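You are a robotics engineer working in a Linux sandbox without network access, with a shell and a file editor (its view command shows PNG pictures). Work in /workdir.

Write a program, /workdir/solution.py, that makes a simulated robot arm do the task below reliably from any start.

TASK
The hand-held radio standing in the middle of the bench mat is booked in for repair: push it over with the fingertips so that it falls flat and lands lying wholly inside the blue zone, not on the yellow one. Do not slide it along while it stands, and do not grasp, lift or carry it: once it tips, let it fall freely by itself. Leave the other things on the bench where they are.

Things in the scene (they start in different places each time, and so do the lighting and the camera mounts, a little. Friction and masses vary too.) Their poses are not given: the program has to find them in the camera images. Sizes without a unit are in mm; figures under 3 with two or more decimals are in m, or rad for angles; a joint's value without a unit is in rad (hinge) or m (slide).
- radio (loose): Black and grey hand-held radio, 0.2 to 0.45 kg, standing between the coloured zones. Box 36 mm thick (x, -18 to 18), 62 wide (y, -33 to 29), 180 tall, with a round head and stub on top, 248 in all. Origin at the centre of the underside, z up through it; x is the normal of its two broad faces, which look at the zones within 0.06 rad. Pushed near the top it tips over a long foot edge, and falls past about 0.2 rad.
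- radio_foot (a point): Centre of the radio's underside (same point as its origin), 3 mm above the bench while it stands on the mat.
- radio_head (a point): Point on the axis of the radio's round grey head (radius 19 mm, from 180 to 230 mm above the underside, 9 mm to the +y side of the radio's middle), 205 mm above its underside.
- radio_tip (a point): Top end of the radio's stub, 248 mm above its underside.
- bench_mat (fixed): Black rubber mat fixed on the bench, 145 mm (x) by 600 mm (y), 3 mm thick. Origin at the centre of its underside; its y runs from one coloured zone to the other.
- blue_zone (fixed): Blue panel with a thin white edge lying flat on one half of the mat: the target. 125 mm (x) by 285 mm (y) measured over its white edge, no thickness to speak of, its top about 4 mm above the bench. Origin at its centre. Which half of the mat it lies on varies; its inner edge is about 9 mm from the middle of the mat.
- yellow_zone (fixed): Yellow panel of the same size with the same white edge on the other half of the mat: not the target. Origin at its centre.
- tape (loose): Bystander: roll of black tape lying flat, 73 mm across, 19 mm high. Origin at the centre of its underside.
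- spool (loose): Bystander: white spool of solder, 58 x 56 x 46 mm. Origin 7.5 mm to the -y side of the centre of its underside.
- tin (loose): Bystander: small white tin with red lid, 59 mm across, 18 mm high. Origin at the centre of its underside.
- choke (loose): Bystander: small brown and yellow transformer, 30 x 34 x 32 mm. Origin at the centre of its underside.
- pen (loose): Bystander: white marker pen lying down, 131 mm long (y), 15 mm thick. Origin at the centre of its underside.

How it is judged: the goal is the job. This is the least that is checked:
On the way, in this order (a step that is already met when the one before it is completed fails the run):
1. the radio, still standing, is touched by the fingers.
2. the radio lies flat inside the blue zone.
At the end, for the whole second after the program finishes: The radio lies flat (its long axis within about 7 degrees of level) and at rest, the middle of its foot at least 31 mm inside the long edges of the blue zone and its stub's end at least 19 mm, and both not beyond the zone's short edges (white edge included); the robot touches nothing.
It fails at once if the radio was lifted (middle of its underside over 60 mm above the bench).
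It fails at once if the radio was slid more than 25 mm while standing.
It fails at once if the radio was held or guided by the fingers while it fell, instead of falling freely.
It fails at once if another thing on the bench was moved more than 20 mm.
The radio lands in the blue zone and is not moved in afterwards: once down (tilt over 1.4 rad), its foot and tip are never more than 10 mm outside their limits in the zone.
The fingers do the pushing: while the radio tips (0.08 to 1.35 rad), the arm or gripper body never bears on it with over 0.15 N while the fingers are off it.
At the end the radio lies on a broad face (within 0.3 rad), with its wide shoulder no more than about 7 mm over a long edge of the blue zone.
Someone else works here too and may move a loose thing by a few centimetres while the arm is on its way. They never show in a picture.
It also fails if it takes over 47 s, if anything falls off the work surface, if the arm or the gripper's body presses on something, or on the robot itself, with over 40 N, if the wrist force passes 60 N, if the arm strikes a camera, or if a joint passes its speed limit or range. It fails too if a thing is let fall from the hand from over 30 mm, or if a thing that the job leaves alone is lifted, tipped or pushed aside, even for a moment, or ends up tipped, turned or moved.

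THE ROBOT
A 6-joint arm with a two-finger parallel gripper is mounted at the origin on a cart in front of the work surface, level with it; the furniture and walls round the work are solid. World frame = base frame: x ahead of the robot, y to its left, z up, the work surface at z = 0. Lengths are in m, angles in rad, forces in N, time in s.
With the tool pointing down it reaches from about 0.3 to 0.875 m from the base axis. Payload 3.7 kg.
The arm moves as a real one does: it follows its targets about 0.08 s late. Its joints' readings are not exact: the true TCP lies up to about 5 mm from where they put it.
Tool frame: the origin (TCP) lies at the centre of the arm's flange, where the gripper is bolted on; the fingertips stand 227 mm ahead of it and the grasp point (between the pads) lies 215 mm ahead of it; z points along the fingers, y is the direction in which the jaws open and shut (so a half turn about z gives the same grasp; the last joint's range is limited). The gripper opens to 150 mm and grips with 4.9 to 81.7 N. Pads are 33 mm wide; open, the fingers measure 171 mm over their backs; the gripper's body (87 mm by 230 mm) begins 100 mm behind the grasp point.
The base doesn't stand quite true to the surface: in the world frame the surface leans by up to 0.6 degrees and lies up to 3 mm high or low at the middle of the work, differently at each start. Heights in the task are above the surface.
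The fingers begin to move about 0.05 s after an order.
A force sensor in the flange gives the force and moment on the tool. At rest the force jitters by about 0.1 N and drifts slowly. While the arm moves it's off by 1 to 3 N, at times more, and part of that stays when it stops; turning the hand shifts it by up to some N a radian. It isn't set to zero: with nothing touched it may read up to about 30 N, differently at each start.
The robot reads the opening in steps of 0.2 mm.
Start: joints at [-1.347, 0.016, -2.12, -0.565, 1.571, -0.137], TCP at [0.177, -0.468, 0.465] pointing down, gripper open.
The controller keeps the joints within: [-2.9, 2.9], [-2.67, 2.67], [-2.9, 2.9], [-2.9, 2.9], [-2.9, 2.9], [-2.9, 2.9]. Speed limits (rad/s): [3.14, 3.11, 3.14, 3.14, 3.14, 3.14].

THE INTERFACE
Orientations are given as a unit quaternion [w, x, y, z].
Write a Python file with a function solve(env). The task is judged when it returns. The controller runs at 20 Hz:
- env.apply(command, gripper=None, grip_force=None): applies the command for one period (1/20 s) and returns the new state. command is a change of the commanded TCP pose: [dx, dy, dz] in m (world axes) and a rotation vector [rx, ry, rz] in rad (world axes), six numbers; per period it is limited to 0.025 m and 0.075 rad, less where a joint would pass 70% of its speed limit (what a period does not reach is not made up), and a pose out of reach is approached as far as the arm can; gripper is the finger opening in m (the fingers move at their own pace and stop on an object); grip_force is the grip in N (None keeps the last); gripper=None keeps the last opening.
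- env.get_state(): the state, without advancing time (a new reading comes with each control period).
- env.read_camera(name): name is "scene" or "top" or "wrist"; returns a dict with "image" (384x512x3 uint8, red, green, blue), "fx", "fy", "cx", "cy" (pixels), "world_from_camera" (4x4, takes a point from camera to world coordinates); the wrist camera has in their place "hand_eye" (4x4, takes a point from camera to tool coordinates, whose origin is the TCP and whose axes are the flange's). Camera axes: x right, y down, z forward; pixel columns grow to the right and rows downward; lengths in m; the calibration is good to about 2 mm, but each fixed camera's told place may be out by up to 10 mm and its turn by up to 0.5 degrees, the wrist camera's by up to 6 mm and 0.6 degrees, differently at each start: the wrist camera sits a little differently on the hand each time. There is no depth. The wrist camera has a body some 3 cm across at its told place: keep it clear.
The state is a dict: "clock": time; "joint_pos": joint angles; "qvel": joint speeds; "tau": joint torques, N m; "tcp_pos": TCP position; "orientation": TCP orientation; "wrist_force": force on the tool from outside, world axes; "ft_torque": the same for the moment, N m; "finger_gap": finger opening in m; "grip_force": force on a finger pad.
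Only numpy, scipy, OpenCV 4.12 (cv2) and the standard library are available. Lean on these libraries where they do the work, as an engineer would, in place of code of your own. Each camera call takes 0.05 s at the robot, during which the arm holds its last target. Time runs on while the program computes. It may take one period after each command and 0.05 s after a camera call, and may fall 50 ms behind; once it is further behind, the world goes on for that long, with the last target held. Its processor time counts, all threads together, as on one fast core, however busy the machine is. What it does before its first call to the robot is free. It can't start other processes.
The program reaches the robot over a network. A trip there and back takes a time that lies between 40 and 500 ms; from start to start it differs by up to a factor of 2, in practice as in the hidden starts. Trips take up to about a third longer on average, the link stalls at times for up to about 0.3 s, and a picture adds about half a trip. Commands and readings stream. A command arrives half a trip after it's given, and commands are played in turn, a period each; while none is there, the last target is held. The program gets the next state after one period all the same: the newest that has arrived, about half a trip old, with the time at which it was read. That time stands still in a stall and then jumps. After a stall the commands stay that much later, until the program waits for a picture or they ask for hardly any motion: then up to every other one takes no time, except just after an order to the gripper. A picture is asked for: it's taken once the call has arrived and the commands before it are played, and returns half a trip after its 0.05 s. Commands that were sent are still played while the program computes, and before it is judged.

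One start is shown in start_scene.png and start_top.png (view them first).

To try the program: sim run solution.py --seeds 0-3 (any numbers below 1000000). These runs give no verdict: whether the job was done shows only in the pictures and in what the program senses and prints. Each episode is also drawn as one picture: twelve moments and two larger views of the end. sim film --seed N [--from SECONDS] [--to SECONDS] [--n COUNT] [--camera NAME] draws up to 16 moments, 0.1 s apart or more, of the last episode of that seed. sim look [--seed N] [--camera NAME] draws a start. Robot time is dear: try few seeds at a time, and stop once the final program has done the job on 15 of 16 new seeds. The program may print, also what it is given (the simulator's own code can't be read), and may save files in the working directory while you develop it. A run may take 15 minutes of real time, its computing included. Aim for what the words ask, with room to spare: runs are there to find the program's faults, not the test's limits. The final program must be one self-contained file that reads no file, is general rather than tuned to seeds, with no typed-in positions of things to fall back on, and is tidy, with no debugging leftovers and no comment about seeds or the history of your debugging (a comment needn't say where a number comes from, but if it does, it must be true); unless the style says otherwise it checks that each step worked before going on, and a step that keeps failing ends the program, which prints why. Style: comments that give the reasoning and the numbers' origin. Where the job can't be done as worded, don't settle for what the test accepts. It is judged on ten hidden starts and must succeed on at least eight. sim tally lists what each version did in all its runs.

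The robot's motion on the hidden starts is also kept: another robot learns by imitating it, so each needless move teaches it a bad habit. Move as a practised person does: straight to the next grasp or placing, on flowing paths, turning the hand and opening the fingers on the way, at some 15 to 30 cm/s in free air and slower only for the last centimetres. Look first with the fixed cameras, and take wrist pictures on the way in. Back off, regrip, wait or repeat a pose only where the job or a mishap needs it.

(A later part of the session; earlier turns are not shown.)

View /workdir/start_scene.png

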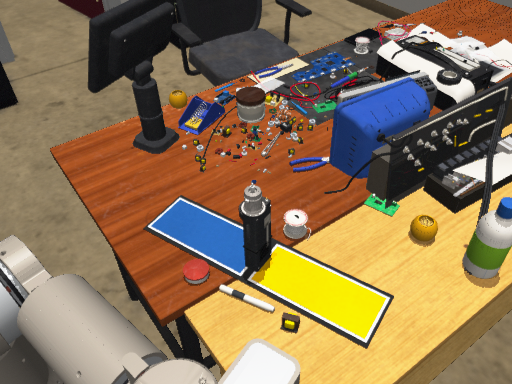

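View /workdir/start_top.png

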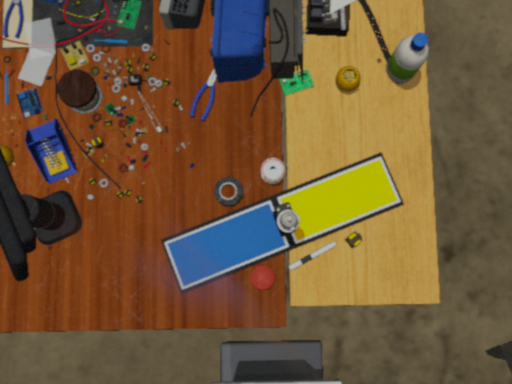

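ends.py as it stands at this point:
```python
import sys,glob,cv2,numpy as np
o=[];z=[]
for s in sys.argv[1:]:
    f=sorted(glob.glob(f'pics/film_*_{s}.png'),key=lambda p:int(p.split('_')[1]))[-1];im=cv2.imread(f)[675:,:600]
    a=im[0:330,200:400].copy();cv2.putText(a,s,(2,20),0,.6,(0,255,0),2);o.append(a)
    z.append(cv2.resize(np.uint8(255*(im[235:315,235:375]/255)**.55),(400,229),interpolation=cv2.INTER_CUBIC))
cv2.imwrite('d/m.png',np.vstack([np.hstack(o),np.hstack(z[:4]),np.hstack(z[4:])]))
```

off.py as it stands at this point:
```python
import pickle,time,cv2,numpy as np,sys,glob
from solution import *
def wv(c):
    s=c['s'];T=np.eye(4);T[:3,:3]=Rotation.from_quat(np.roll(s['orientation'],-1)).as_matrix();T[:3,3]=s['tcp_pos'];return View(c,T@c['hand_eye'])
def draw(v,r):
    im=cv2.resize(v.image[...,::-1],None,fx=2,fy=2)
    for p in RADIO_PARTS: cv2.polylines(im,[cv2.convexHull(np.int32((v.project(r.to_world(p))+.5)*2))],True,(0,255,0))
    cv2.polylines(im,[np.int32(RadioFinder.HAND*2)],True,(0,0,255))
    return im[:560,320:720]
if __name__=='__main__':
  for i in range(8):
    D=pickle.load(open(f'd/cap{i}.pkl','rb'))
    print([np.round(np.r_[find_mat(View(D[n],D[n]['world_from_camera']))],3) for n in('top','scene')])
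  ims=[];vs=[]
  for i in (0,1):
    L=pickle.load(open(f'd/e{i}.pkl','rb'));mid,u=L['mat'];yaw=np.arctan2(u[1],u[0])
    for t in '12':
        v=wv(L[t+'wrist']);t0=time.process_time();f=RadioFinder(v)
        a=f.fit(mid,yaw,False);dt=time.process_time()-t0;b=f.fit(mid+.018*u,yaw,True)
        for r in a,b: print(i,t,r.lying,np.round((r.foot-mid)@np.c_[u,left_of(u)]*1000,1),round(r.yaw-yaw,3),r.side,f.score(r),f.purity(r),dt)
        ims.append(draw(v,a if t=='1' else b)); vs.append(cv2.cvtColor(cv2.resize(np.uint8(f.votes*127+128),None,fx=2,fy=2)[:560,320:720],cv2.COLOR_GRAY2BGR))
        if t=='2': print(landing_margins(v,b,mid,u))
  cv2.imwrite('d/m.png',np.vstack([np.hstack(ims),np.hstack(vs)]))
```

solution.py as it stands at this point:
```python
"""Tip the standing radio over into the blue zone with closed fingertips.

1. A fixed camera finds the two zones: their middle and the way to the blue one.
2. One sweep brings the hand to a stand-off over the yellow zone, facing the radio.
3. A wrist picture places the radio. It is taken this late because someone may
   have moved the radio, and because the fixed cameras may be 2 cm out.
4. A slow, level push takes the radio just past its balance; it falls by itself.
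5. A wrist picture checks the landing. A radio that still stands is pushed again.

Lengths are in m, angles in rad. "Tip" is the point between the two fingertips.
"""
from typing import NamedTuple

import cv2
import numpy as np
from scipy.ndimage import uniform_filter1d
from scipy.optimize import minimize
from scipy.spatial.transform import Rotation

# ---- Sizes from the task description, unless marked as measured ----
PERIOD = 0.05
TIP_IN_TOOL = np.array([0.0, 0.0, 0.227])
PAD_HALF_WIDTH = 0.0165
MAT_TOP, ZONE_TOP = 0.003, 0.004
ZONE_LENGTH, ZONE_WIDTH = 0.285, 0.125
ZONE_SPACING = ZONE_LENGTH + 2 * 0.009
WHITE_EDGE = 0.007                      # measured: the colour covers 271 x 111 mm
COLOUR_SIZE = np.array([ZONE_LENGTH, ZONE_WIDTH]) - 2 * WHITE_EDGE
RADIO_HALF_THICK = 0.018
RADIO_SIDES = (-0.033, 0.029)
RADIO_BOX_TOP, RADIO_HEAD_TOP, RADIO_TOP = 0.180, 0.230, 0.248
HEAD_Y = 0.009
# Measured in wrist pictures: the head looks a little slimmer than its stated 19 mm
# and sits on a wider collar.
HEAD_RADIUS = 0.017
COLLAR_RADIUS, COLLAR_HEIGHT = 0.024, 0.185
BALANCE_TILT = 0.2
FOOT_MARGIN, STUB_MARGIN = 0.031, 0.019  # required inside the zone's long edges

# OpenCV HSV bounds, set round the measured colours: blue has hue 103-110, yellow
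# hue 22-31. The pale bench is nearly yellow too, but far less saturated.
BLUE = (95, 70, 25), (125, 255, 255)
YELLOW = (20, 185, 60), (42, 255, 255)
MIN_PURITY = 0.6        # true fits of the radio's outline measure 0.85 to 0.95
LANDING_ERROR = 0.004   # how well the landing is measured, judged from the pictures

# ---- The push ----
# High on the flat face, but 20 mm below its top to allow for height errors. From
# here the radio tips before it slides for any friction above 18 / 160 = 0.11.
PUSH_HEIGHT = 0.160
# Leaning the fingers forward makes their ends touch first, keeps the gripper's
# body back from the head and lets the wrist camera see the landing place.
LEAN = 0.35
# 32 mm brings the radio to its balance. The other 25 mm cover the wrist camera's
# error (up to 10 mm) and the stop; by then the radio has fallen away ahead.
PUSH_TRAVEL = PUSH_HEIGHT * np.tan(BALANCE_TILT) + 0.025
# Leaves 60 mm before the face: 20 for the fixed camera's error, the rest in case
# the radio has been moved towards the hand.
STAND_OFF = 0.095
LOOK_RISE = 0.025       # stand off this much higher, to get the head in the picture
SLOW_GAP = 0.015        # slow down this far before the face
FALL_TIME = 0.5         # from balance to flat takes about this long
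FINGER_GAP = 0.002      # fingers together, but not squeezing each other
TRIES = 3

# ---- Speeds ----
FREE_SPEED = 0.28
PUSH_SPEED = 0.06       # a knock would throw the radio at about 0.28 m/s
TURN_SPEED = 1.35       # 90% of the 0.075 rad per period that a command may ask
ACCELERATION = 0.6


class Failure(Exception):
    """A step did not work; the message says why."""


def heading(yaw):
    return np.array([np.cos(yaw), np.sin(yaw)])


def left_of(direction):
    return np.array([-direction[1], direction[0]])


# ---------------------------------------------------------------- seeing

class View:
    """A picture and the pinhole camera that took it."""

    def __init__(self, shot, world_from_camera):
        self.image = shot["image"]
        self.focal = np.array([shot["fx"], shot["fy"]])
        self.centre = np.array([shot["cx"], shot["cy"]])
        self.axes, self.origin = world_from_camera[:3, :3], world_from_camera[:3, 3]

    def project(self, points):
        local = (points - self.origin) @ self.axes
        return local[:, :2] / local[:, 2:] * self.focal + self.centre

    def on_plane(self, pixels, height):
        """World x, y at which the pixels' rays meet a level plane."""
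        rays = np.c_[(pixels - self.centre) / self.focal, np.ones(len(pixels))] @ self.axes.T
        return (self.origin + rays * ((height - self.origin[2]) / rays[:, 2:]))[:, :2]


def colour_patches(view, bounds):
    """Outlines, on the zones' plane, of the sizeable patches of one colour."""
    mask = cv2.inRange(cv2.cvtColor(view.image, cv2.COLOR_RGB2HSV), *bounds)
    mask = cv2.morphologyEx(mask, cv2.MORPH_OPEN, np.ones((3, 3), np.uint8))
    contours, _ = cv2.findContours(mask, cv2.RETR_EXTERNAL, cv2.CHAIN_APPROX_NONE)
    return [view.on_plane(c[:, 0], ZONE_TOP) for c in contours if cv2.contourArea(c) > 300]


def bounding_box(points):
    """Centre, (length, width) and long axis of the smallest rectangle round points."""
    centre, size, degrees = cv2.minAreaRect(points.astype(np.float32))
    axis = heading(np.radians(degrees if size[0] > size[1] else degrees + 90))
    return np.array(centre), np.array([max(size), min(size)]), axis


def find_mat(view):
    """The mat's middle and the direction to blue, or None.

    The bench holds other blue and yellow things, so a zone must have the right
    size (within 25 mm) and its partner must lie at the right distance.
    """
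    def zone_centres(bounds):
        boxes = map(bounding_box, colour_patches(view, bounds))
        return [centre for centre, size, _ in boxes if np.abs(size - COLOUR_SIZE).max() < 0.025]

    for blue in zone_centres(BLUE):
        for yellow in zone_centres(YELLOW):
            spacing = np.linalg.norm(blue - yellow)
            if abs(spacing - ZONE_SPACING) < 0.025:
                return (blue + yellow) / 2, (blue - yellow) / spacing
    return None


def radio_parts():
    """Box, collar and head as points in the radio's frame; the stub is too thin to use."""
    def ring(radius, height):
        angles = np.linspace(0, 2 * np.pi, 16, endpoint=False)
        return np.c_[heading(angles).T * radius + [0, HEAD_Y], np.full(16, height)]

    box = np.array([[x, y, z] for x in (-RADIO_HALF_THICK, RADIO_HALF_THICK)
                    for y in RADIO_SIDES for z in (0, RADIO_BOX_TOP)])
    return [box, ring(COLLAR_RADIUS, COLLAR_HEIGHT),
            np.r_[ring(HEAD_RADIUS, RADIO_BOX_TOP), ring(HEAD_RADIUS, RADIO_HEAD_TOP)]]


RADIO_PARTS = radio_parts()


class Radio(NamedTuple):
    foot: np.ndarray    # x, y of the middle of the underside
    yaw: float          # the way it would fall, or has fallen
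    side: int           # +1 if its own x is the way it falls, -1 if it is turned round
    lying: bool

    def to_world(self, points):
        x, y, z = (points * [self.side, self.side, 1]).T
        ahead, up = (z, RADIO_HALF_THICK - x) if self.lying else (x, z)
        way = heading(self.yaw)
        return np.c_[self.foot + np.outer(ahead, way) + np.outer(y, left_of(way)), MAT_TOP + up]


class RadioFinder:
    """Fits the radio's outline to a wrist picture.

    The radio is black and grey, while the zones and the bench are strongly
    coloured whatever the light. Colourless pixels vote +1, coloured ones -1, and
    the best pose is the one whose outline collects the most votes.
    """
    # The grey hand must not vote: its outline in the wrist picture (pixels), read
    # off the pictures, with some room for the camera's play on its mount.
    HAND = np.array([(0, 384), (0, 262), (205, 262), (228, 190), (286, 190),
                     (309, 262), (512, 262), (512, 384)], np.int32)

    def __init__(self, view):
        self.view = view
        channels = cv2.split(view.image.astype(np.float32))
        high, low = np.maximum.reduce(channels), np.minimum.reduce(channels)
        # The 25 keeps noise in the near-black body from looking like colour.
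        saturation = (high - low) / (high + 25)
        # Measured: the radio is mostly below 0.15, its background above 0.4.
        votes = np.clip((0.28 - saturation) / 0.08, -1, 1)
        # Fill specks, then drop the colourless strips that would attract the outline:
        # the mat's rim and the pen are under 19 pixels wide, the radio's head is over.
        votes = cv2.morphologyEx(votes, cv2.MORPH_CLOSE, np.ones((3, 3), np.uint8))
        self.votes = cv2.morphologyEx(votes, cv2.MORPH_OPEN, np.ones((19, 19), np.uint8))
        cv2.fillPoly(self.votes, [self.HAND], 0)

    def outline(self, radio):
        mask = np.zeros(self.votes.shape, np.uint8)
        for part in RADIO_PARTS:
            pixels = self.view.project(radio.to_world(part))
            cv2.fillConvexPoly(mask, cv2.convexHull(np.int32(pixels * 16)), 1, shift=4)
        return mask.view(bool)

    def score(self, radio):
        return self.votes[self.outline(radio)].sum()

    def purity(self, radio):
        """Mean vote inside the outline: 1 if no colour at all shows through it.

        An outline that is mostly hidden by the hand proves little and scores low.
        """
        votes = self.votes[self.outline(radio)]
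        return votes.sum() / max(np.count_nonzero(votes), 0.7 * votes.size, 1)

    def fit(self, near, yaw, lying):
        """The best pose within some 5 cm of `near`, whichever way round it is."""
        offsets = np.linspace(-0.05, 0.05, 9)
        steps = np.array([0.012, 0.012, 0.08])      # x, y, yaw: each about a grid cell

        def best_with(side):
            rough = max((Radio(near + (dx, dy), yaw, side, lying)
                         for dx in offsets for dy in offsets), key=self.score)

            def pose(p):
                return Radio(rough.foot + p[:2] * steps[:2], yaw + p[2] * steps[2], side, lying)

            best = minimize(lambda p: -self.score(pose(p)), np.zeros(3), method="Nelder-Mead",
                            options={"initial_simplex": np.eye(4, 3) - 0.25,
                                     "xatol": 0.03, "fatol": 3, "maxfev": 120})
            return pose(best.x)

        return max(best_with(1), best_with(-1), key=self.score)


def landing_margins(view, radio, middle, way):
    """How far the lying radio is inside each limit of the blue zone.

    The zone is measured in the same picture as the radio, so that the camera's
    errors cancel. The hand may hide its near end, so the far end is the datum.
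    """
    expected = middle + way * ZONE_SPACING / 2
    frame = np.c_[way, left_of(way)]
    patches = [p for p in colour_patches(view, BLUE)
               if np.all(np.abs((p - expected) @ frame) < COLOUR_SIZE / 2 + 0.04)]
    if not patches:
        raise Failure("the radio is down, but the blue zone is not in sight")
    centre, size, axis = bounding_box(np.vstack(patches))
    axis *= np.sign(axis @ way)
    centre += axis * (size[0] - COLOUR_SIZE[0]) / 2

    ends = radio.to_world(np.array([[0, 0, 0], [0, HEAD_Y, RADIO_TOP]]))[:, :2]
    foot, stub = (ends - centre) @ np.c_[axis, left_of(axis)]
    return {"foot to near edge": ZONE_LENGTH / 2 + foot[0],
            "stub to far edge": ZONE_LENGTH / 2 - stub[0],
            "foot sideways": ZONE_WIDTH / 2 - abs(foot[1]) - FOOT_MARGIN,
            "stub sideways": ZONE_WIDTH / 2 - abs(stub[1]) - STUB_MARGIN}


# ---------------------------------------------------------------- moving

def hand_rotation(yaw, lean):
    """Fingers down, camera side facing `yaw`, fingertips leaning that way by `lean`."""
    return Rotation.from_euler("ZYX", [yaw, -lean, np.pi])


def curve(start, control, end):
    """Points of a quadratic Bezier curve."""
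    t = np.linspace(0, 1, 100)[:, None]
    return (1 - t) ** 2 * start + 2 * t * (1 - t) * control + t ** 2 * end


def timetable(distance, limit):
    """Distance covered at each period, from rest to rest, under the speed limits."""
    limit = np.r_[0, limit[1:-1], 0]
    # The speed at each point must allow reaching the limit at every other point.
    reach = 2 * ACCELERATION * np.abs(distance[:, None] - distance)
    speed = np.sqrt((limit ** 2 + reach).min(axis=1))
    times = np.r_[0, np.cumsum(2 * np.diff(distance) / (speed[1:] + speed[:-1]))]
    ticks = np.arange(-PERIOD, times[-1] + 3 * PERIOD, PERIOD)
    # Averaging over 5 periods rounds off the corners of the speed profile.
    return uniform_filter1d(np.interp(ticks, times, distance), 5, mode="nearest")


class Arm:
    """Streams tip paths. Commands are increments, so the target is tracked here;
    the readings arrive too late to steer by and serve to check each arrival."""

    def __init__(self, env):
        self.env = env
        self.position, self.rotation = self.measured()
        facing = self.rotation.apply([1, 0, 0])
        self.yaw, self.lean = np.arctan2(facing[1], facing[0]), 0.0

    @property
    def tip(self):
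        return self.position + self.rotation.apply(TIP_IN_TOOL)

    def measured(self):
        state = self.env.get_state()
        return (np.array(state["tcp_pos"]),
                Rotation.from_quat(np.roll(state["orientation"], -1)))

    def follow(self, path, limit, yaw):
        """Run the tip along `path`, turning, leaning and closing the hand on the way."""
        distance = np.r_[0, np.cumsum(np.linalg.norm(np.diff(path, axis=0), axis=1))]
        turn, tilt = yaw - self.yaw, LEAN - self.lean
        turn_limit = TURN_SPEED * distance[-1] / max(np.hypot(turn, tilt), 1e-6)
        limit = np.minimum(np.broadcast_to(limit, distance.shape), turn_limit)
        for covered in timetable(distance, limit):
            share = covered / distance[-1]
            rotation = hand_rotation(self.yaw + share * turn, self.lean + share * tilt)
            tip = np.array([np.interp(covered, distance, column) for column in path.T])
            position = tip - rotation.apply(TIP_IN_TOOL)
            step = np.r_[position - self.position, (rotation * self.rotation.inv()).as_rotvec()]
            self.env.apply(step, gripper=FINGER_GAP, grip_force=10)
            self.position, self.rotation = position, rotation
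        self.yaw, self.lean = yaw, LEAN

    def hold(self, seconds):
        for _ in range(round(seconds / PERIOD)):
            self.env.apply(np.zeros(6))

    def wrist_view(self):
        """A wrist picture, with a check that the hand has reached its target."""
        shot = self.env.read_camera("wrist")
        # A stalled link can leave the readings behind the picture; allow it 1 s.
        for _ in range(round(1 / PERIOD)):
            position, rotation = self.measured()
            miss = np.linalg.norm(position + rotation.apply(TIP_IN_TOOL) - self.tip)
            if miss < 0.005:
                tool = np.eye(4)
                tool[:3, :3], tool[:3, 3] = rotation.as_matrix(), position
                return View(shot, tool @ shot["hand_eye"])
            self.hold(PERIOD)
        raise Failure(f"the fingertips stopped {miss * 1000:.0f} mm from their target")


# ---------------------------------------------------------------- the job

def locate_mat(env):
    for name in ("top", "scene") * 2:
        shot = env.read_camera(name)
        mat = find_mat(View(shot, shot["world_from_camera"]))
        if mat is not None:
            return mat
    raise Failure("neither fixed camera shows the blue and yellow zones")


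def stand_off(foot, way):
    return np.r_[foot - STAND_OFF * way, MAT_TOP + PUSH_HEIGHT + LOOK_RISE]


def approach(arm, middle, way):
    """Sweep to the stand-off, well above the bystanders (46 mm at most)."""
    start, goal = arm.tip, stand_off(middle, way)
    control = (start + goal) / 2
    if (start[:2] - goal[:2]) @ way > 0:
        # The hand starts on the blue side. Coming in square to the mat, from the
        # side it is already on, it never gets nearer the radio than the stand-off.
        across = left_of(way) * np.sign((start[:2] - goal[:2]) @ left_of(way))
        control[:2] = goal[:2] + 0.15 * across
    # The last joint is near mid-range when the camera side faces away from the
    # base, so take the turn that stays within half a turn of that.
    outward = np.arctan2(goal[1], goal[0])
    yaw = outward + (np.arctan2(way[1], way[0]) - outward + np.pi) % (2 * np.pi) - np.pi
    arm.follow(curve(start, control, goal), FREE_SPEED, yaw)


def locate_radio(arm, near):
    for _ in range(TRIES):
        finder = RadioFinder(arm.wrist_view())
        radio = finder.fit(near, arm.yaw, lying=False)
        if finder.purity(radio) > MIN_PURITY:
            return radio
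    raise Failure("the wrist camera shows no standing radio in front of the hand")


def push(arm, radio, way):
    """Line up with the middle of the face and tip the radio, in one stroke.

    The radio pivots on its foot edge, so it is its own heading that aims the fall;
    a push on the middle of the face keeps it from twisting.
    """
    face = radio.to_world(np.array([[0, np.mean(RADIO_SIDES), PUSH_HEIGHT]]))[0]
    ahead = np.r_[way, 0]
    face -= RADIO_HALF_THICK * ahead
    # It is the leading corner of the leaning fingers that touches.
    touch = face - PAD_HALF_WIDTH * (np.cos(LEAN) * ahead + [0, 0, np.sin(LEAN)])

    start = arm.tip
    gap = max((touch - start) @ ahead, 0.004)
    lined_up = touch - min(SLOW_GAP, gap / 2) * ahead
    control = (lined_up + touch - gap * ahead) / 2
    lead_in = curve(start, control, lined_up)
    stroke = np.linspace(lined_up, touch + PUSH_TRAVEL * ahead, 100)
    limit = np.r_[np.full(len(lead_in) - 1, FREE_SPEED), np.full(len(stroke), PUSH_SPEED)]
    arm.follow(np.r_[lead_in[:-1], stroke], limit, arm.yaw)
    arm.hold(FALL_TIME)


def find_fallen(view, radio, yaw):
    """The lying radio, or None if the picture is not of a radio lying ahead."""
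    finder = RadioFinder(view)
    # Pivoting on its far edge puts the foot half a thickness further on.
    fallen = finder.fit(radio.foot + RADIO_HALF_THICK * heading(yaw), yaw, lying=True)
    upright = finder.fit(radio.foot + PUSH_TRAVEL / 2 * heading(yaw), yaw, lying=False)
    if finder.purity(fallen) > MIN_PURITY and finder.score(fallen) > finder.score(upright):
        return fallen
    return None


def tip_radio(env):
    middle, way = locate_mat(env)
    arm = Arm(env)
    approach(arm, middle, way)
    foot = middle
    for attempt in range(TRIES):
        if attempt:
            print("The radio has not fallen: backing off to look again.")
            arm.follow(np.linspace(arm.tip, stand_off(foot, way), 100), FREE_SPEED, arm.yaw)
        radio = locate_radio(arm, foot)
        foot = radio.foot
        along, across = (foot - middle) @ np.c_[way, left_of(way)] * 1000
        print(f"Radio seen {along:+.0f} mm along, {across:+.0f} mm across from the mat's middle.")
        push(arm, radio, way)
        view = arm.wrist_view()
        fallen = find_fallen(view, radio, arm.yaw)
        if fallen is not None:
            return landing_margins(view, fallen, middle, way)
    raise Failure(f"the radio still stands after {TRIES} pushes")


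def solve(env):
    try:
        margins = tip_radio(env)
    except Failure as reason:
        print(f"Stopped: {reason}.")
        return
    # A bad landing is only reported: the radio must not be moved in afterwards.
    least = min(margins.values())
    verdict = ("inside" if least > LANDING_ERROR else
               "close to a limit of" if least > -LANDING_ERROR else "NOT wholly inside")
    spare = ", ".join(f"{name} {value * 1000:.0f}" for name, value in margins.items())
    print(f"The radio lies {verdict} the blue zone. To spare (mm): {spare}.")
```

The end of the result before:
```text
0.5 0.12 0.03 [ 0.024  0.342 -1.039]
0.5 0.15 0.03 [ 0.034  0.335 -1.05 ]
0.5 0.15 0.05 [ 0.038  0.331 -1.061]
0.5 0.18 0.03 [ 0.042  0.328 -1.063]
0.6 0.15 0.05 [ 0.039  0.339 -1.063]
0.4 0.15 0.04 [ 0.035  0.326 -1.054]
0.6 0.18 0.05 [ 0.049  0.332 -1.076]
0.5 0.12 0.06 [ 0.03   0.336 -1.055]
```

```bash
cd /workdir; python3 - <<'E'
s=open('solution.py').read()
def R(a,b):
    global s
    assert a in s,a
    s=s.replace(a,b)
R("from scipy.ndimage","from scipy.interpolate import BPoly\nfrom scipy.ndimage")
a=s.index("def curve(");b=s.index("def timetable")
s=s[:a]+'''def curve(*controls):
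    """Points along the Bezier curve with these control points (two give a line)."""
    return BPoly(np.array(controls)[:, None], [0, 1])(np.linspace(0, 1, 100))


'''+s[b:]
a=s.index("    control = (start + goal) / 2\n");b=s.index("    # The last joint is near")
s=s[:a]+'''    path = curve(start, goal)
    if (start[:2] - goal[:2]) @ way > 0:
        # The hand starts on the blue side, so it must go round the radio: it heads
        # for it, then swings in from the side it is already on. Computed over the
        # mat's range of poses, these control points keep the fingers about 50 mm
        # from the radio and 0.33 m from the base, for a path at most 8% longer.
        across = left_of(way) * np.sign((start[:2] - goal[:2]) @ left_of(way))
        outbound = start + 0.6 * (np.r_[middle, goal[2]] - start)
        inbound = goal + np.r_[0.18 * across - 0.05 * way, 0]
        path = curve(start, outbound, inbound, goal)
'''+s[b:]
R("arm.follow(curve(start, control, goal), FREE_SPEED, yaw)","arm.follow(path, FREE_SPEED, yaw)")
R("np.linspace(lined_up, touch + PUSH_TRAVEL * ahead, 100)","curve(lined_up, touch + PUSH_TRAVEL * ahead)")
R("np.linspace(arm.tip, stand_off(foot, way), 100)","curve(arm.tip, stand_off(foot, way))")
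R("measure 0.85 to 0.95","measure about 0.8 to 0.95")
R("# how well the landing is measured, judged from the pictures","# the foot's margin reads up to this much lower than it looks")
R("# Leaves 60 mm before the face: 20 for the fixed camera's error, the rest in case","# Leaves 60 mm before the face: 20 for the fixed camera's error, the rest in case")
open('solution.py','w').write(s)
E
sim run solution.py --seeds 200-207 | grep -v drawn; python3 ends.py 200 201 202 203 204 205 206 207
```

View /workdir/d/m.png

```text
seed 200: ran (7.52 s, 0.16 s of it while the program computed)
  peaks (forces smoothed over 0.04 s; joint_speed as a share of its limit): {'wrist_N': 0.85, 'joint_speed': 0.3}
  printed:
    Radio seen +13 mm along, -6 mm across from the mat's middle.
    The radio lies inside the blue zone. To spare (mm): foot to near edge 5, stub to far edge 32, foot sideways 25, stub sideways 30.
seed 201: ran (7.64 s, 0.16 s of it while the program computed)
  peaks (forces smoothed over 0.04 s; joint_speed as a share of its limit): {'wrist_N': 1.01, 'joint_speed': 0.31}
  printed:
    Radio seen -5 mm along, +11 mm across from the mat's middle.
    The radio lies inside the blue zone. To spare (mm): foot to near edge 10, stub to far edge 27, foot sideways 22, stub sideways 43.
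seed 202: ran (7.73 s, 0.16 s of it while the program computed)
  peaks (forces smoothed over 0.04 s; joint_speed as a share of its limit): {'wrist_N': 0.9, 'joint_speed': 0.29}
  printed:
    Radio seen -15 mm along, -8 mm across from the mat's middle.
    The radio lies inside the blue zone. To spare (mm): foot to near edge 9, stub to far edge 29, foot sideways 28, stub sideways 24.
seed 203: ran (7.32 s, 0.15 s of it while the program computed)
  peaks (forces smoothed over 0.04 s; joint_speed as a share of its limit): {'wrist_N': 0.87, 'joint_speed': 0.31}
  printed:
    Radio seen -14 mm along, -5 mm across from the mat's middle.
    The radio lies inside the blue zone. To spare (mm): foot to near edge 5, stub to far edge 32, foot sideways 28, stub sideways 43.
seed 204: ran (7.88 s, 0.15 s of it while the program computed)
  peaks (forces smoothed over 0.04 s; joint_speed as a share of its limit): {'wrist_N': 0.85, 'joint_speed': 0.3}
  printed:
    Radio seen +6 mm along, +17 mm across from the mat's middle.
    The radio lies close to a limit of the blue zone. To spare (mm): foot to near edge 3, stub to far edge 34, foot sideways 25, stub sideways 31.
seed 205: ran (7.67 s, 0.15 s of it while the program computed)
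  peaks (forces smoothed over 0.04 s; joint_speed as a share of its limit): {'wrist_N': 2.18, 'joint_speed': 0.32}
  printed:
    Radio seen +11 mm along, -0 mm across from the mat's middle.
    The radio lies inside the blue zone. To spare (mm): foot to near edge 9, stub to far edge 28, foot sideways 27, stub sideways 43.
seed 206: ran (7.98 s, 0.15 s of it while the program computed)
  peaks (forces smoothed over 0.04 s; joint_speed as a share of its limit): {'wrist_N': 0.89, 'joint_speed': 0.29}
  printed:
    Radio seen -8 mm along, -4 mm across from the mat's middle.
    The radio lies close to a limit of the blue zone. To spare (mm): foot to near edge 3, stub to far edge 34, foot sideways 24, stub sideways 41.
seed 207: ran (8.09 s, 0.17 s of it while the program computed)
  peaks (forces smoothed over 0.04 s; joint_speed as a share of its limit): {'wrist_N': 0.88, 'joint_speed': 0.31}
  printed:
    Radio seen +4 mm along, +13 mm across from the mat's middle.
    The radio lies inside the blue zone. To spare (mm): foot to near edge 8, stub to far edge 29, foot sideways 31, stub sideways 25.
8 run
```

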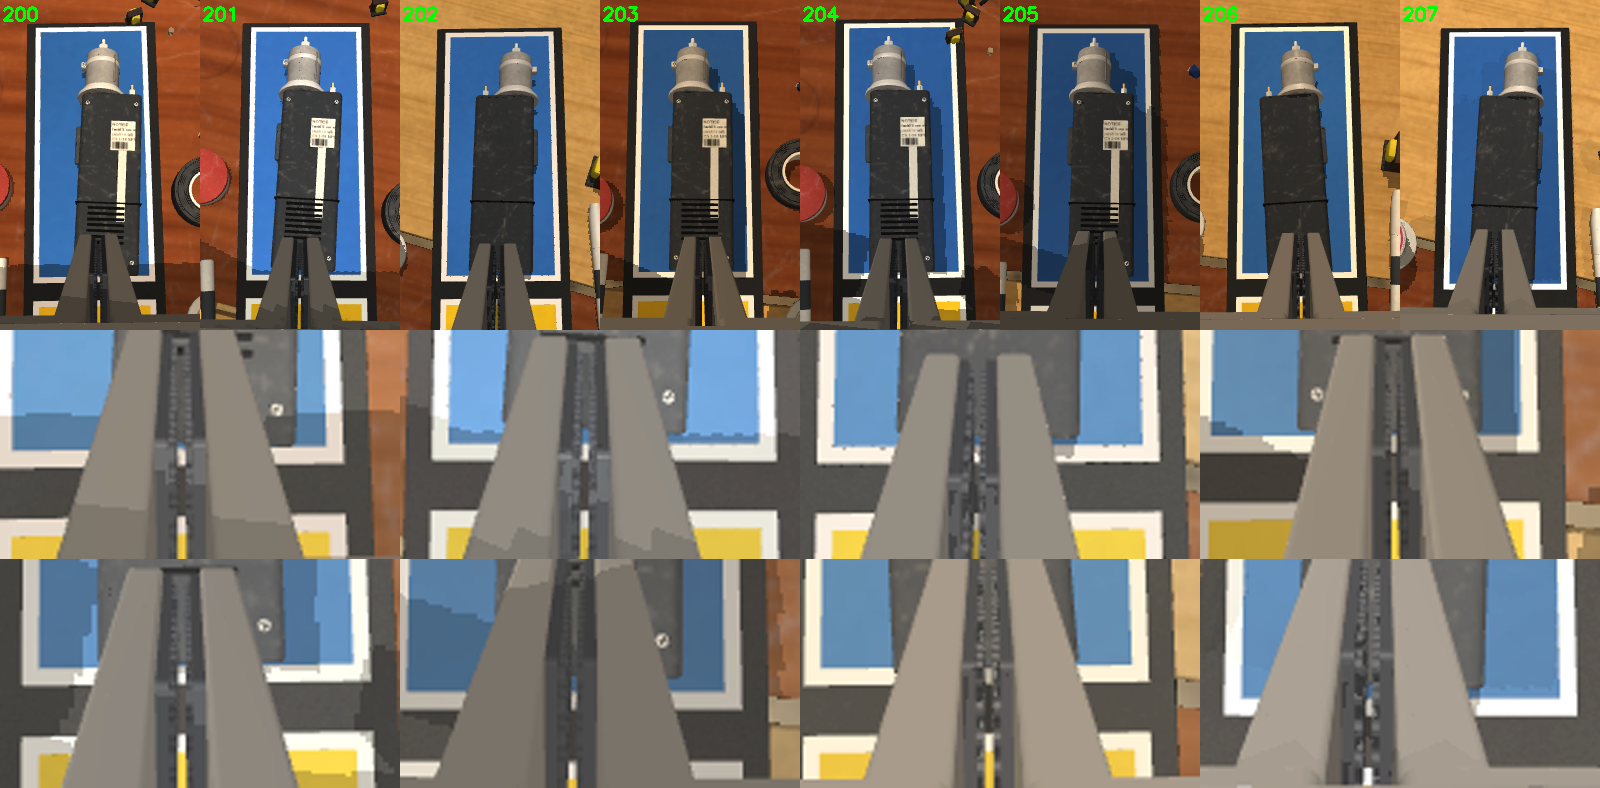

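```bash
cd /workdir; sim run solution.py --seeds 208-215 | grep -v drawn; python3 ends.py 208 209 210 211 212 213 214 215; sim tally | tail -2; cat solution.py
```

View /workdir/d/m.png

```text
seed 208: ran (7.94 s, 0.17 s of it while the program computed)
  peaks (forces smoothed over 0.04 s; joint_speed as a share of its limit): {'wrist_N': 0.86, 'joint_speed': 0.29}
  printed:
    Radio seen -1 mm along, -8 mm across from the mat's middle.
    The radio lies close to a limit of the blue zone. To spare (mm): foot to near edge 4, stub to far edge 33, foot sideways 28, stub sideways 43.
seed 209: ran (7.96 s, 0.16 s of it while the program computed)
  peaks (forces smoothed over 0.04 s; joint_speed as a share of its limit): {'wrist_N': 1.04, 'joint_speed': 0.33}
  printed:
    Radio seen -15 mm along, -1 mm across from the mat's middle.
    The radio lies close to a limit of the blue zone. To spare (mm): foot to near edge 2, stub to far edge 34, foot sideways 29, stub sideways 42.
seed 210: ran (8.24 s, 0.16 s of it while the program computed)
  peaks (forces smoothed over 0.04 s; joint_speed as a share of its limit): {'wrist_N': 1.7, 'joint_speed': 0.29}
  printed:
    Radio seen -28 mm along, +8 mm across from the mat's middle.
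    The radio lies inside the blue zone. To spare (mm): foot to near edge 5, stub to far edge 32, foot sideways 25, stub sideways 37.
seed 211: ran (7.92 s, 0.17 s of it while the program computed)
  peaks (forces smoothed over 0.04 s; joint_speed as a share of its limit): {'wrist_N': 2.31, 'joint_speed': 0.31}
  printed:
    Radio seen +6 mm along, -8 mm across from the mat's middle.
    The radio lies inside the blue zone. To spare (mm): foot to near edge 6, stub to far edge 31, foot sideways 30, stub sideways 31.
seed 212: ran (7.7 s, 0.17 s of it while the program computed)
  peaks (forces smoothed over 0.04 s; joint_speed as a share of its limit): {'wrist_N': 0.85, 'joint_speed': 0.28}
  printed:
    Radio seen -12 mm along, -0 mm across from the mat's middle.
    The radio lies inside the blue zone. To spare (mm): foot to near edge 10, stub to far edge 27, foot sideways 30, stub sideways 37.
seed 213: ran (7.49 s, 0.16 s of it while the program computed)
  peaks (forces smoothed over 0.04 s; joint_speed as a share of its limit): {'wrist_N': 0.88, 'joint_speed': 0.3}
  printed:
    Radio seen -5 mm along, -1 mm across from the mat's middle.
    The radio lies inside the blue zone. To spare (mm): foot to near edge 5, stub to far edge 32, foot sideways 29, stub sideways 41.
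seed 214: ran (7.66 s, 0.17 s of it while the program computed)
  peaks (forces smoothed over 0.04 s; joint_speed as a share of its limit): {'wrist_N': 0.9, 'joint_speed': 0.3}
  printed:
    Radio seen -8 mm along, +5 mm across from the mat's middle.
    The radio lies inside the blue zone. To spare (mm): foot to near edge 5, stub to far edge 33, foot sideways 28, stub sideways 30.
seed 215: ran (7.95 s, 0.18 s of it while the program computed)
  peaks (forces smoothed over 0.04 s; joint_speed as a share of its limit): {'wrist_N': 0.92, 'joint_speed': 0.31}
  printed:
    Radio seen +2 mm along, -4 mm across from the mat's middle.
    The radio lies inside the blue zone. To spare (mm): foot to near edge 11, stub to far edge 26, foot sideways 30, stub sideways 37.
8 run
version 6, solution.py: 8 runs, on seeds 100-107; peak wrist force 2 N, highest fall 0 mm, largest shift of a thing to be left alone 0 mm
version 7, solution.py as it stands: 16 runs, on seeds 200-215; peak wrist force 2 N, highest fall 0 mm, largest shift of a thing to be left alone 0 mm
"""Tip the standing radio over into the blue zone with closed fingertips.

1. A fixed camera finds the two zones: their middle and the way to the blue one.
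2. One sweep brings the hand to a stand-off over the yellow zone, facing the radio.
3. A wrist picture places the radio. It is taken this late because someone may
   have moved the radio, and because the fixed cameras may be 2 cm out.
4. A slow, level push takes the radio just past its balance; it falls by itself.
5. A wrist picture checks the landing. A radio that still stands is pushed again.

Lengths are in m, angles in rad. "Tip" is the point between the two fingertips.
"""
from typing import NamedTuple

import cv2
import numpy as np
from scipy.interpolate import BPoly
from scipy.ndimage import uniform_filter1d
from scipy.optimize import minimize
from scipy.spatial.transform import Rotation

# ---- Sizes from the task description, unless marked as measured ----
PERIOD = 0.05
TIP_IN_TOOL = np.array([0.0, 0.0, 0.227])
PAD_HALF_WIDTH = 0.0165
MAT_TOP, ZONE_TOP = 0.003, 0.004
ZONE_LENGTH, ZONE_WIDTH = 0.285, 0.125
ZONE_SPACING = ZONE_LENGTH + 2 * 0.009
WHITE_EDGE = 0.007                      # measured: the colour covers 271 x 111 mm
COLOUR_SIZE = np.array([ZONE_LENGTH, ZONE_WIDTH]) - 2 * WHITE_EDGE
RADIO_HALF_THICK = 0.018
RADIO_SIDES = (-0.033, 0.029)
RADIO_BOX_TOP, RADIO_HEAD_TOP, RADIO_TOP = 0.180, 0.230, 0.248
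HEAD_Y = 0.009
# Measured in wrist pictures: the head looks a little slimmer than its stated 19 mm
# and sits on a wider collar.
HEAD_RADIUS = 0.017
COLLAR_RADIUS, COLLAR_HEIGHT = 0.024, 0.185
BALANCE_TILT = 0.2
FOOT_MARGIN, STUB_MARGIN = 0.031, 0.019  # required inside the zone's long edges

# OpenCV HSV bounds, set round the measured colours: blue has hue 103-110, yellow
# hue 22-31. The pale bench is nearly yellow too, but far less saturated.
BLUE = (95, 70, 25), (125, 255, 255)
YELLOW = (20, 185, 60), (42, 255, 255)
MIN_PURITY = 0.6        # true fits of the radio's outline measure about 0.8 to 0.95
LANDING_ERROR = 0.004   # the foot's margin reads up to this much lower than it looks

# ---- The push ----
# High on the flat face, but 20 mm below its top to allow for height errors. From
# here the radio tips before it slides for any friction above 18 / 160 = 0.11.
PUSH_HEIGHT = 0.160
# Leaning the fingers forward makes their ends touch first, keeps the gripper's
# body back from the head and lets the wrist camera see the landing place.
LEAN = 0.35
# 32 mm brings the radio to its balance. The other 25 mm cover the wrist camera's
# error (up to 10 mm) and the stop; by then the radio has fallen away ahead.
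PUSH_TRAVEL = PUSH_HEIGHT * np.tan(BALANCE_TILT) + 0.025
# Leaves 60 mm before the face: 20 for the fixed camera's error, the rest in case
# the radio has been moved towards the hand.
STAND_OFF = 0.095
LOOK_RISE = 0.025       # stand off this much higher, to get the head in the picture
SLOW_GAP = 0.015        # slow down this far before the face
FALL_TIME = 0.5         # from balance to flat takes about this long
FINGER_GAP = 0.002      # fingers together, but not squeezing each other
TRIES = 3

# ---- Speeds ----
FREE_SPEED = 0.28
PUSH_SPEED = 0.06       # a knock would throw the radio at about 0.28 m/s
TURN_SPEED = 1.35       # 90% of the 0.075 rad per period that a command may ask
ACCELERATION = 0.6


class Failure(Exception):
    """A step did not work; the message says why."""


def heading(yaw):
    return np.array([np.cos(yaw), np.sin(yaw)])


def left_of(direction):
    return np.array([-direction[1], direction[0]])


# ---------------------------------------------------------------- seeing

class View:
    """A picture and the pinhole camera that took it."""

    def __init__(self, shot, world_from_camera):
        self.image = shot["image"]
        self.focal = np.array([shot["fx"], shot["fy"]])
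        self.centre = np.array([shot["cx"], shot["cy"]])
        self.axes, self.origin = world_from_camera[:3, :3], world_from_camera[:3, 3]

    def project(self, points):
        local = (points - self.origin) @ self.axes
        return local[:, :2] / local[:, 2:] * self.focal + self.centre

    def on_plane(self, pixels, height):
        """World x, y at which the pixels' rays meet a level plane."""
        rays = np.c_[(pixels - self.centre) / self.focal, np.ones(len(pixels))] @ self.axes.T
        return (self.origin + rays * ((height - self.origin[2]) / rays[:, 2:]))[:, :2]


def colour_patches(view, bounds):
    """Outlines, on the zones' plane, of the sizeable patches of one colour."""
    mask = cv2.inRange(cv2.cvtColor(view.image, cv2.COLOR_RGB2HSV), *bounds)
    mask = cv2.morphologyEx(mask, cv2.MORPH_OPEN, np.ones((3, 3), np.uint8))
    contours, _ = cv2.findContours(mask, cv2.RETR_EXTERNAL, cv2.CHAIN_APPROX_NONE)
    return [view.on_plane(c[:, 0], ZONE_TOP) for c in contours if cv2.contourArea(c) > 300]


def bounding_box(points):
    """Centre, (length, width) and long axis of the smallest rectangle round points."""
    centre, size, degrees = cv2.minAreaRect(points.astype(np.float32))
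    axis = heading(np.radians(degrees if size[0] > size[1] else degrees + 90))
    return np.array(centre), np.array([max(size), min(size)]), axis


def find_mat(view):
    """The mat's middle and the direction to blue, or None.

    The bench holds other blue and yellow things, so a zone must have the right
    size (within 25 mm) and its partner must lie at the right distance.
    """
    def zone_centres(bounds):
        boxes = map(bounding_box, colour_patches(view, bounds))
        return [centre for centre, size, _ in boxes if np.abs(size - COLOUR_SIZE).max() < 0.025]

    for blue in zone_centres(BLUE):
        for yellow in zone_centres(YELLOW):
            spacing = np.linalg.norm(blue - yellow)
            if abs(spacing - ZONE_SPACING) < 0.025:
                return (blue + yellow) / 2, (blue - yellow) / spacing
    return None


def radio_parts():
    """Box, collar and head as points in the radio's frame; the stub is too thin to use."""
    def ring(radius, height):
        angles = np.linspace(0, 2 * np.pi, 16, endpoint=False)
        return np.c_[heading(angles).T * radius + [0, HEAD_Y], np.full(16, height)]

    box = np.array([[x, y, z] for x in (-RADIO_HALF_THICK, RADIO_HALF_THICK)
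                    for y in RADIO_SIDES for z in (0, RADIO_BOX_TOP)])
    return [box, ring(COLLAR_RADIUS, COLLAR_HEIGHT),
            np.r_[ring(HEAD_RADIUS, RADIO_BOX_TOP), ring(HEAD_RADIUS, RADIO_HEAD_TOP)]]


RADIO_PARTS = radio_parts()


class Radio(NamedTuple):
    foot: np.ndarray    # x, y of the middle of the underside
    yaw: float          # the way it would fall, or has fallen
    side: int           # +1 if its own x is the way it falls, -1 if it is turned round
    lying: bool

    def to_world(self, points):
        x, y, z = (points * [self.side, self.side, 1]).T
        ahead, up = (z, RADIO_HALF_THICK - x) if self.lying else (x, z)
        way = heading(self.yaw)
        return np.c_[self.foot + np.outer(ahead, way) + np.outer(y, left_of(way)), MAT_TOP + up]


class RadioFinder:
    """Fits the radio's outline to a wrist picture.

    The radio is black and grey, while the zones and the bench are strongly
    coloured whatever the light. Colourless pixels vote +1, coloured ones -1, and
    the best pose is the one whose outline collects the most votes.
    """
    # The grey hand must not vote: its outline in the wrist picture (pixels), read
    # off the pictures, with some room for the camera's play on its mount.
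    HAND = np.array([(0, 384), (0, 262), (205, 262), (228, 190), (286, 190),
                     (309, 262), (512, 262), (512, 384)], np.int32)

    def __init__(self, view):
        self.view = view
        channels = cv2.split(view.image.astype(np.float32))
        high, low = np.maximum.reduce(channels), np.minimum.reduce(channels)
        # The 25 keeps noise in the near-black body from looking like colour.
        saturation = (high - low) / (high + 25)
        # Measured: the radio is mostly below 0.15, its background above 0.4.
        votes = np.clip((0.28 - saturation) / 0.08, -1, 1)
        # Fill specks, then drop the colourless strips that would attract the outline:
        # the mat's rim and the pen are under 19 pixels wide, the radio's head is over.
        votes = cv2.morphologyEx(votes, cv2.MORPH_CLOSE, np.ones((3, 3), np.uint8))
        self.votes = cv2.morphologyEx(votes, cv2.MORPH_OPEN, np.ones((19, 19), np.uint8))
        cv2.fillPoly(self.votes, [self.HAND], 0)

    def outline(self, radio):
        mask = np.zeros(self.votes.shape, np.uint8)
        for part in RADIO_PARTS:
            pixels = self.view.project(radio.to_world(part))
            cv2.fillConvexPoly(mask, cv2.convexHull(np.int32(pixels * 16)), 1, shift=4)
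        return mask.view(bool)

    def score(self, radio):
        return self.votes[self.outline(radio)].sum()

    def purity(self, radio):
        """Mean vote inside the outline: 1 if no colour at all shows through it.

        An outline that is mostly hidden by the hand proves little and scores low.
        """
        votes = self.votes[self.outline(radio)]
        return votes.sum() / max(np.count_nonzero(votes), 0.7 * votes.size, 1)

    def fit(self, near, yaw, lying):
        """The best pose within some 5 cm of `near`, whichever way round it is."""
        offsets = np.linspace(-0.05, 0.05, 9)
        steps = np.array([0.012, 0.012, 0.08])      # x, y, yaw: each about a grid cell

        def best_with(side):
            rough = max((Radio(near + (dx, dy), yaw, side, lying)
                         for dx in offsets for dy in offsets), key=self.score)

            def pose(p):
                return Radio(rough.foot + p[:2] * steps[:2], yaw + p[2] * steps[2], side, lying)

            best = minimize(lambda p: -self.score(pose(p)), np.zeros(3), method="Nelder-Mead",
                            options={"initial_simplex": np.eye(4, 3) - 0.25,
                                     "xatol": 0.03, "fatol": 3, "maxfev": 120})
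            return pose(best.x)

        return max(best_with(1), best_with(-1), key=self.score)


def landing_margins(view, radio, middle, way):
    """How far the lying radio is inside each limit of the blue zone.

    The zone is measured in the same picture as the radio, so that the camera's
    errors cancel. The hand may hide its near end, so the far end is the datum.
    """
    expected = middle + way * ZONE_SPACING / 2
    frame = np.c_[way, left_of(way)]
    patches = [p for p in colour_patches(view, BLUE)
               if np.all(np.abs((p - expected) @ frame) < COLOUR_SIZE / 2 + 0.04)]
    if not patches:
        raise Failure("the radio is down, but the blue zone is not in sight")
    centre, size, axis = bounding_box(np.vstack(patches))
    axis *= np.sign(axis @ way)
    centre += axis * (size[0] - COLOUR_SIZE[0]) / 2

    ends = radio.to_world(np.array([[0, 0, 0], [0, HEAD_Y, RADIO_TOP]]))[:, :2]
    foot, stub = (ends - centre) @ np.c_[axis, left_of(axis)]
    return {"foot to near edge": ZONE_LENGTH / 2 + foot[0],
            "stub to far edge": ZONE_LENGTH / 2 - stub[0],
            "foot sideways": ZONE_WIDTH / 2 - abs(foot[1]) - FOOT_MARGIN,
            "stub sideways": ZONE_WIDTH / 2 - abs(stub[1]) - STUB_MARGIN}


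# ---------------------------------------------------------------- moving

def hand_rotation(yaw, lean):
    """Fingers down, camera side facing `yaw`, fingertips leaning that way by `lean`."""
    return Rotation.from_euler("ZYX", [yaw, -lean, np.pi])


def curve(*controls):
    """Points along the Bezier curve with these control points (two give a line)."""
    return BPoly(np.array(controls)[:, None], [0, 1])(np.linspace(0, 1, 100))


def timetable(distance, limit):
    """Distance covered at each period, from rest to rest, under the speed limits."""
    limit = np.r_[0, limit[1:-1], 0]
    # The speed at each point must allow reaching the limit at every other point.
    reach = 2 * ACCELERATION * np.abs(distance[:, None] - distance)
    speed = np.sqrt((limit ** 2 + reach).min(axis=1))
    times = np.r_[0, np.cumsum(2 * np.diff(distance) / (speed[1:] + speed[:-1]))]
    ticks = np.arange(-PERIOD, times[-1] + 3 * PERIOD, PERIOD)
    # Averaging over 5 periods rounds off the corners of the speed profile.
    return uniform_filter1d(np.interp(ticks, times, distance), 5, mode="nearest")


class Arm:
    """Streams tip paths. Commands are increments, so the target is tracked here;
    the readings arrive too late to steer by and serve to check each arrival."""

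    def __init__(self, env):
        self.env = env
        self.position, self.rotation = self.measured()
        facing = self.rotation.apply([1, 0, 0])
        self.yaw, self.lean = np.arctan2(facing[1], facing[0]), 0.0

    @property
    def tip(self):
        return self.position + self.rotation.apply(TIP_IN_TOOL)

    def measured(self):
        state = self.env.get_state()
        return (np.array(state["tcp_pos"]),
                Rotation.from_quat(np.roll(state["orientation"], -1)))

    def follow(self, path, limit, yaw):
        """Run the tip along `path`, turning, leaning and closing the hand on the way."""
        distance = np.r_[0, np.cumsum(np.linalg.norm(np.diff(path, axis=0), axis=1))]
        turn, tilt = yaw - self.yaw, LEAN - self.lean
        turn_limit = TURN_SPEED * distance[-1] / max(np.hypot(turn, tilt), 1e-6)
        limit = np.minimum(np.broadcast_to(limit, distance.shape), turn_limit)
        for covered in timetable(distance, limit):
            share = covered / distance[-1]
            rotation = hand_rotation(self.yaw + share * turn, self.lean + share * tilt)
            tip = np.array([np.interp(covered, distance, column) for column in path.T])
            position = tip - rotation.apply(TIP_IN_TOOL)
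            step = np.r_[position - self.position, (rotation * self.rotation.inv()).as_rotvec()]
            self.env.apply(step, gripper=FINGER_GAP, grip_force=10)
            self.position, self.rotation = position, rotation
        self.yaw, self.lean = yaw, LEAN

    def hold(self, seconds):
        for _ in range(round(seconds / PERIOD)):
            self.env.apply(np.zeros(6))

    def wrist_view(self):
        """A wrist picture, with a check that the hand has reached its target."""
        shot = self.env.read_camera("wrist")
        # A stalled link can leave the readings behind the picture; allow it 1 s.
        for _ in range(round(1 / PERIOD)):
            position, rotation = self.measured()
            miss = np.linalg.norm(position + rotation.apply(TIP_IN_TOOL) - self.tip)
            if miss < 0.005:
                tool = np.eye(4)
                tool[:3, :3], tool[:3, 3] = rotation.as_matrix(), position
                return View(shot, tool @ shot["hand_eye"])
            self.hold(PERIOD)
        raise Failure(f"the fingertips stopped {miss * 1000:.0f} mm from their target")


# ---------------------------------------------------------------- the job

def locate_mat(env):
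    for name in ("top", "scene") * 2:
        shot = env.read_camera(name)
        mat = find_mat(View(shot, shot["world_from_camera"]))
        if mat is not None:
            return mat
    raise Failure("neither fixed camera shows the blue and yellow zones")


def stand_off(foot, way):
    return np.r_[foot - STAND_OFF * way, MAT_TOP + PUSH_HEIGHT + LOOK_RISE]


def approach(arm, middle, way):
    """Sweep to the stand-off, well above the bystanders (46 mm at most)."""
    start, goal = arm.tip, stand_off(middle, way)
    path = curve(start, goal)
    if (start[:2] - goal[:2]) @ way > 0:
        # The hand starts on the blue side, so it must go round the radio: it heads
        # for it, then swings in from the side it is already on. Computed over the
        # mat's range of poses, these control points keep the fingers about 50 mm
        # from the radio and 0.33 m from the base, for a path at most 8% longer.
        across = left_of(way) * np.sign((start[:2] - goal[:2]) @ left_of(way))
        outbound = start + 0.6 * (np.r_[middle, goal[2]] - start)
        inbound = goal + np.r_[0.18 * across - 0.05 * way, 0]
        path = curve(start, outbound, inbound, goal)
    # The last joint is near mid-range when the camera side faces away from the
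    # base, so take the turn that stays within half a turn of that.
    outward = np.arctan2(goal[1], goal[0])
    yaw = outward + (np.arctan2(way[1], way[0]) - outward + np.pi) % (2 * np.pi) - np.pi
    arm.follow(path, FREE_SPEED, yaw)


def locate_radio(arm, near):
    for _ in range(TRIES):
        finder = RadioFinder(arm.wrist_view())
        radio = finder.fit(near, arm.yaw, lying=False)
        if finder.purity(radio) > MIN_PURITY:
            return radio
    raise Failure("the wrist camera shows no standing radio in front of the hand")


def push(arm, radio, way):
    """Line up with the middle of the face and tip the radio, in one stroke.

    The radio pivots on its foot edge, so it is its own heading that aims the fall;
    a push on the middle of the face keeps it from twisting.
    """
    face = radio.to_world(np.array([[0, np.mean(RADIO_SIDES), PUSH_HEIGHT]]))[0]
    ahead = np.r_[way, 0]
    face -= RADIO_HALF_THICK * ahead
    # It is the leading corner of the leaning fingers that touches.
    touch = face - PAD_HALF_WIDTH * (np.cos(LEAN) * ahead + [0, 0, np.sin(LEAN)])

    start = arm.tip
    gap = max((touch - start) @ ahead, 0.004)
    lined_up = touch - min(SLOW_GAP, gap / 2) * ahead
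    control = (lined_up + touch - gap * ahead) / 2
    lead_in = curve(start, control, lined_up)
    stroke = curve(lined_up, touch + PUSH_TRAVEL * ahead)
    limit = np.r_[np.full(len(lead_in) - 1, FREE_SPEED), np.full(len(stroke), PUSH_SPEED)]
    arm.follow(np.r_[lead_in[:-1], stroke], limit, arm.yaw)
    arm.hold(FALL_TIME)


def find_fallen(view, radio, yaw):
    """The lying radio, or None if the picture is not of a radio lying ahead."""
    finder = RadioFinder(view)
    # Pivoting on its far edge puts the foot half a thickness further on.
    fallen = finder.fit(radio.foot + RADIO_HALF_THICK * heading(yaw), yaw, lying=True)
    upright = finder.fit(radio.foot + PUSH_TRAVEL / 2 * heading(yaw), yaw, lying=False)
    if finder.purity(fallen) > MIN_PURITY and finder.score(fallen) > finder.score(upright):
        return fallen
    return None


def tip_radio(env):
    middle, way = locate_mat(env)
    arm = Arm(env)
    approach(arm, middle, way)
    foot = middle
    for attempt in range(TRIES):
        if attempt:
            print("The radio has not fallen: backing off to look again.")
            arm.follow(curve(arm.tip, stand_off(foot, way)), FREE_SPEED, arm.yaw)
        radio = locate_radio(arm, foot)
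        foot = radio.foot
        along, across = (foot - middle) @ np.c_[way, left_of(way)] * 1000
        print(f"Radio seen {along:+.0f} mm along, {across:+.0f} mm across from the mat's middle.")
        push(arm, radio, way)
        view = arm.wrist_view()
        fallen = find_fallen(view, radio, arm.yaw)
        if fallen is not None:
            return landing_margins(view, fallen, middle, way)
    raise Failure(f"the radio still stands after {TRIES} pushes")


def solve(env):
    try:
        margins = tip_radio(env)
    except Failure as reason:
        print(f"Stopped: {reason}.")
        return
    # A bad landing is only reported: the radio must not be moved in afterwards.
    least = min(margins.values())
    verdict = ("inside" if least > LANDING_ERROR else
               "close to a limit of" if least > -LANDING_ERROR else "NOT wholly inside")
    spare = ", ".join(f"{name} {value * 1000:.0f}" for name, value in margins.items())
    print(f"The radio lies {verdict} the blue zone. To spare (mm): {spare}.")
```

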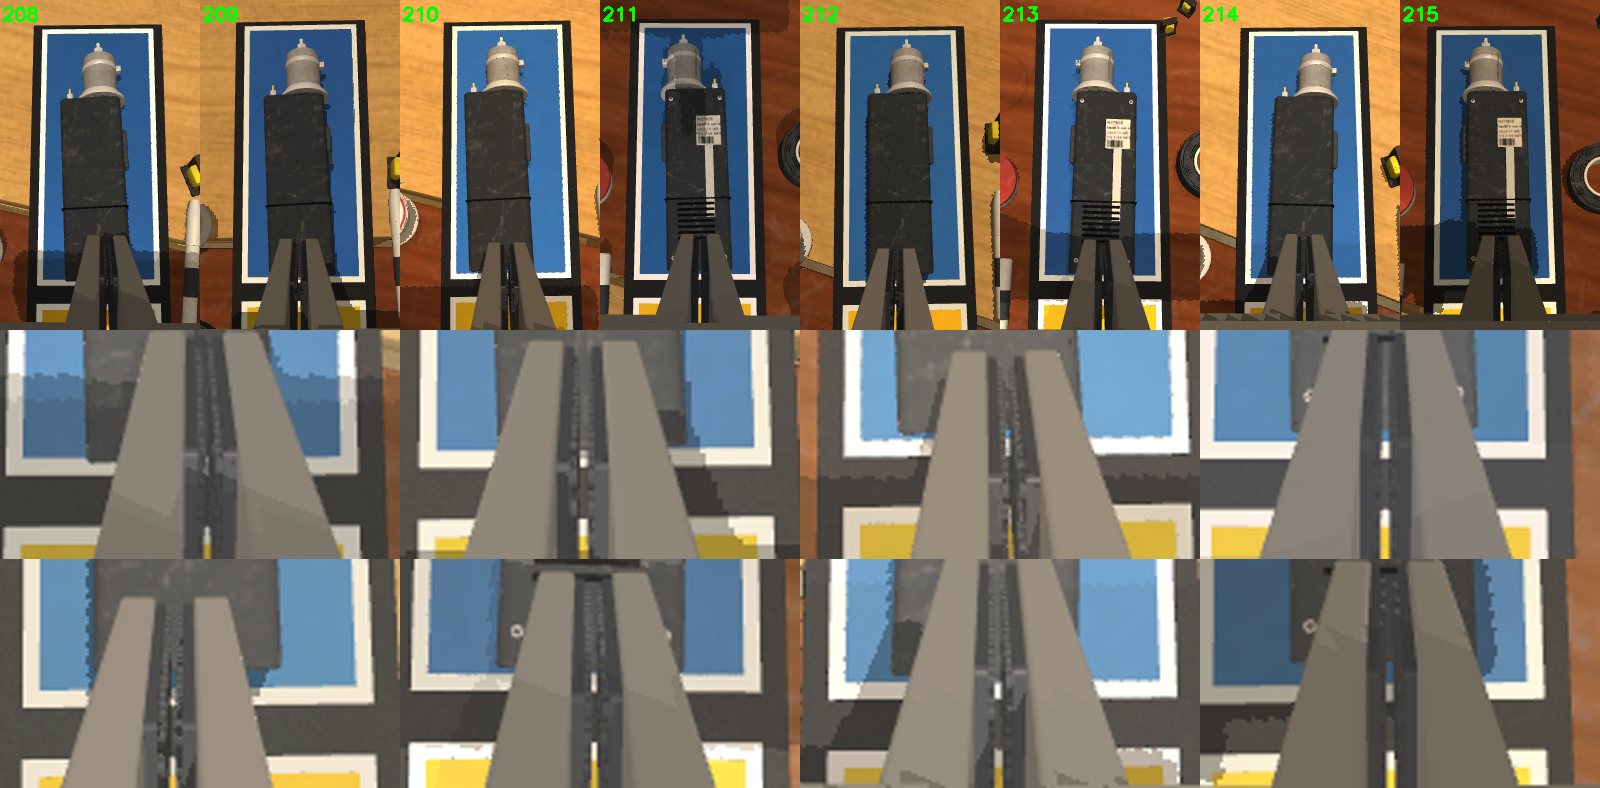

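```bash
cd /workdir; python3 - <<'E'
import pickle
from solution import *
from off import wv
for i in range(7):
    S=pickle.load(open(f'd/r{i}.pkl','rb'))['shots'];mid,u=find_mat(View(S[0],S[0]['world_from_camera']));v=wv(S[1]);f=RadioFinder(v);m=f.outline(f.fit(mid,np.arctan2(u[1],u[0]),False))
    im=v.image.astype(float);s=(im.max(2)-im.min(2))/(im.max(2)+25);b=~m;b[190:]=0
    print((s[m]<.15).mean().round(2),(s[b]>.4).mean().round(2))
E
rm -rf dev.py t_a.py t_b.py wrap_tail.py t1.py z2.py m2.py mont.py zoom.py cap.py exp1.py __pycache__; mv off.py off2.py ends.py d/; ls; sim tally | tail -1
```

```text
0.96 0.71
0.58 0.8
0.94 0.6
0.84 0.64
0.97 0.76
0.95 0.78
0.56 0.77
d
pics
solution.py
start_scene.png
start_top.png
version 7, solution.py as it stands: 16 runs, on seeds 200-215; peak wrist force 2 N, highest fall 0 mm, largest shift of a thing to be left alone 0 mm
```

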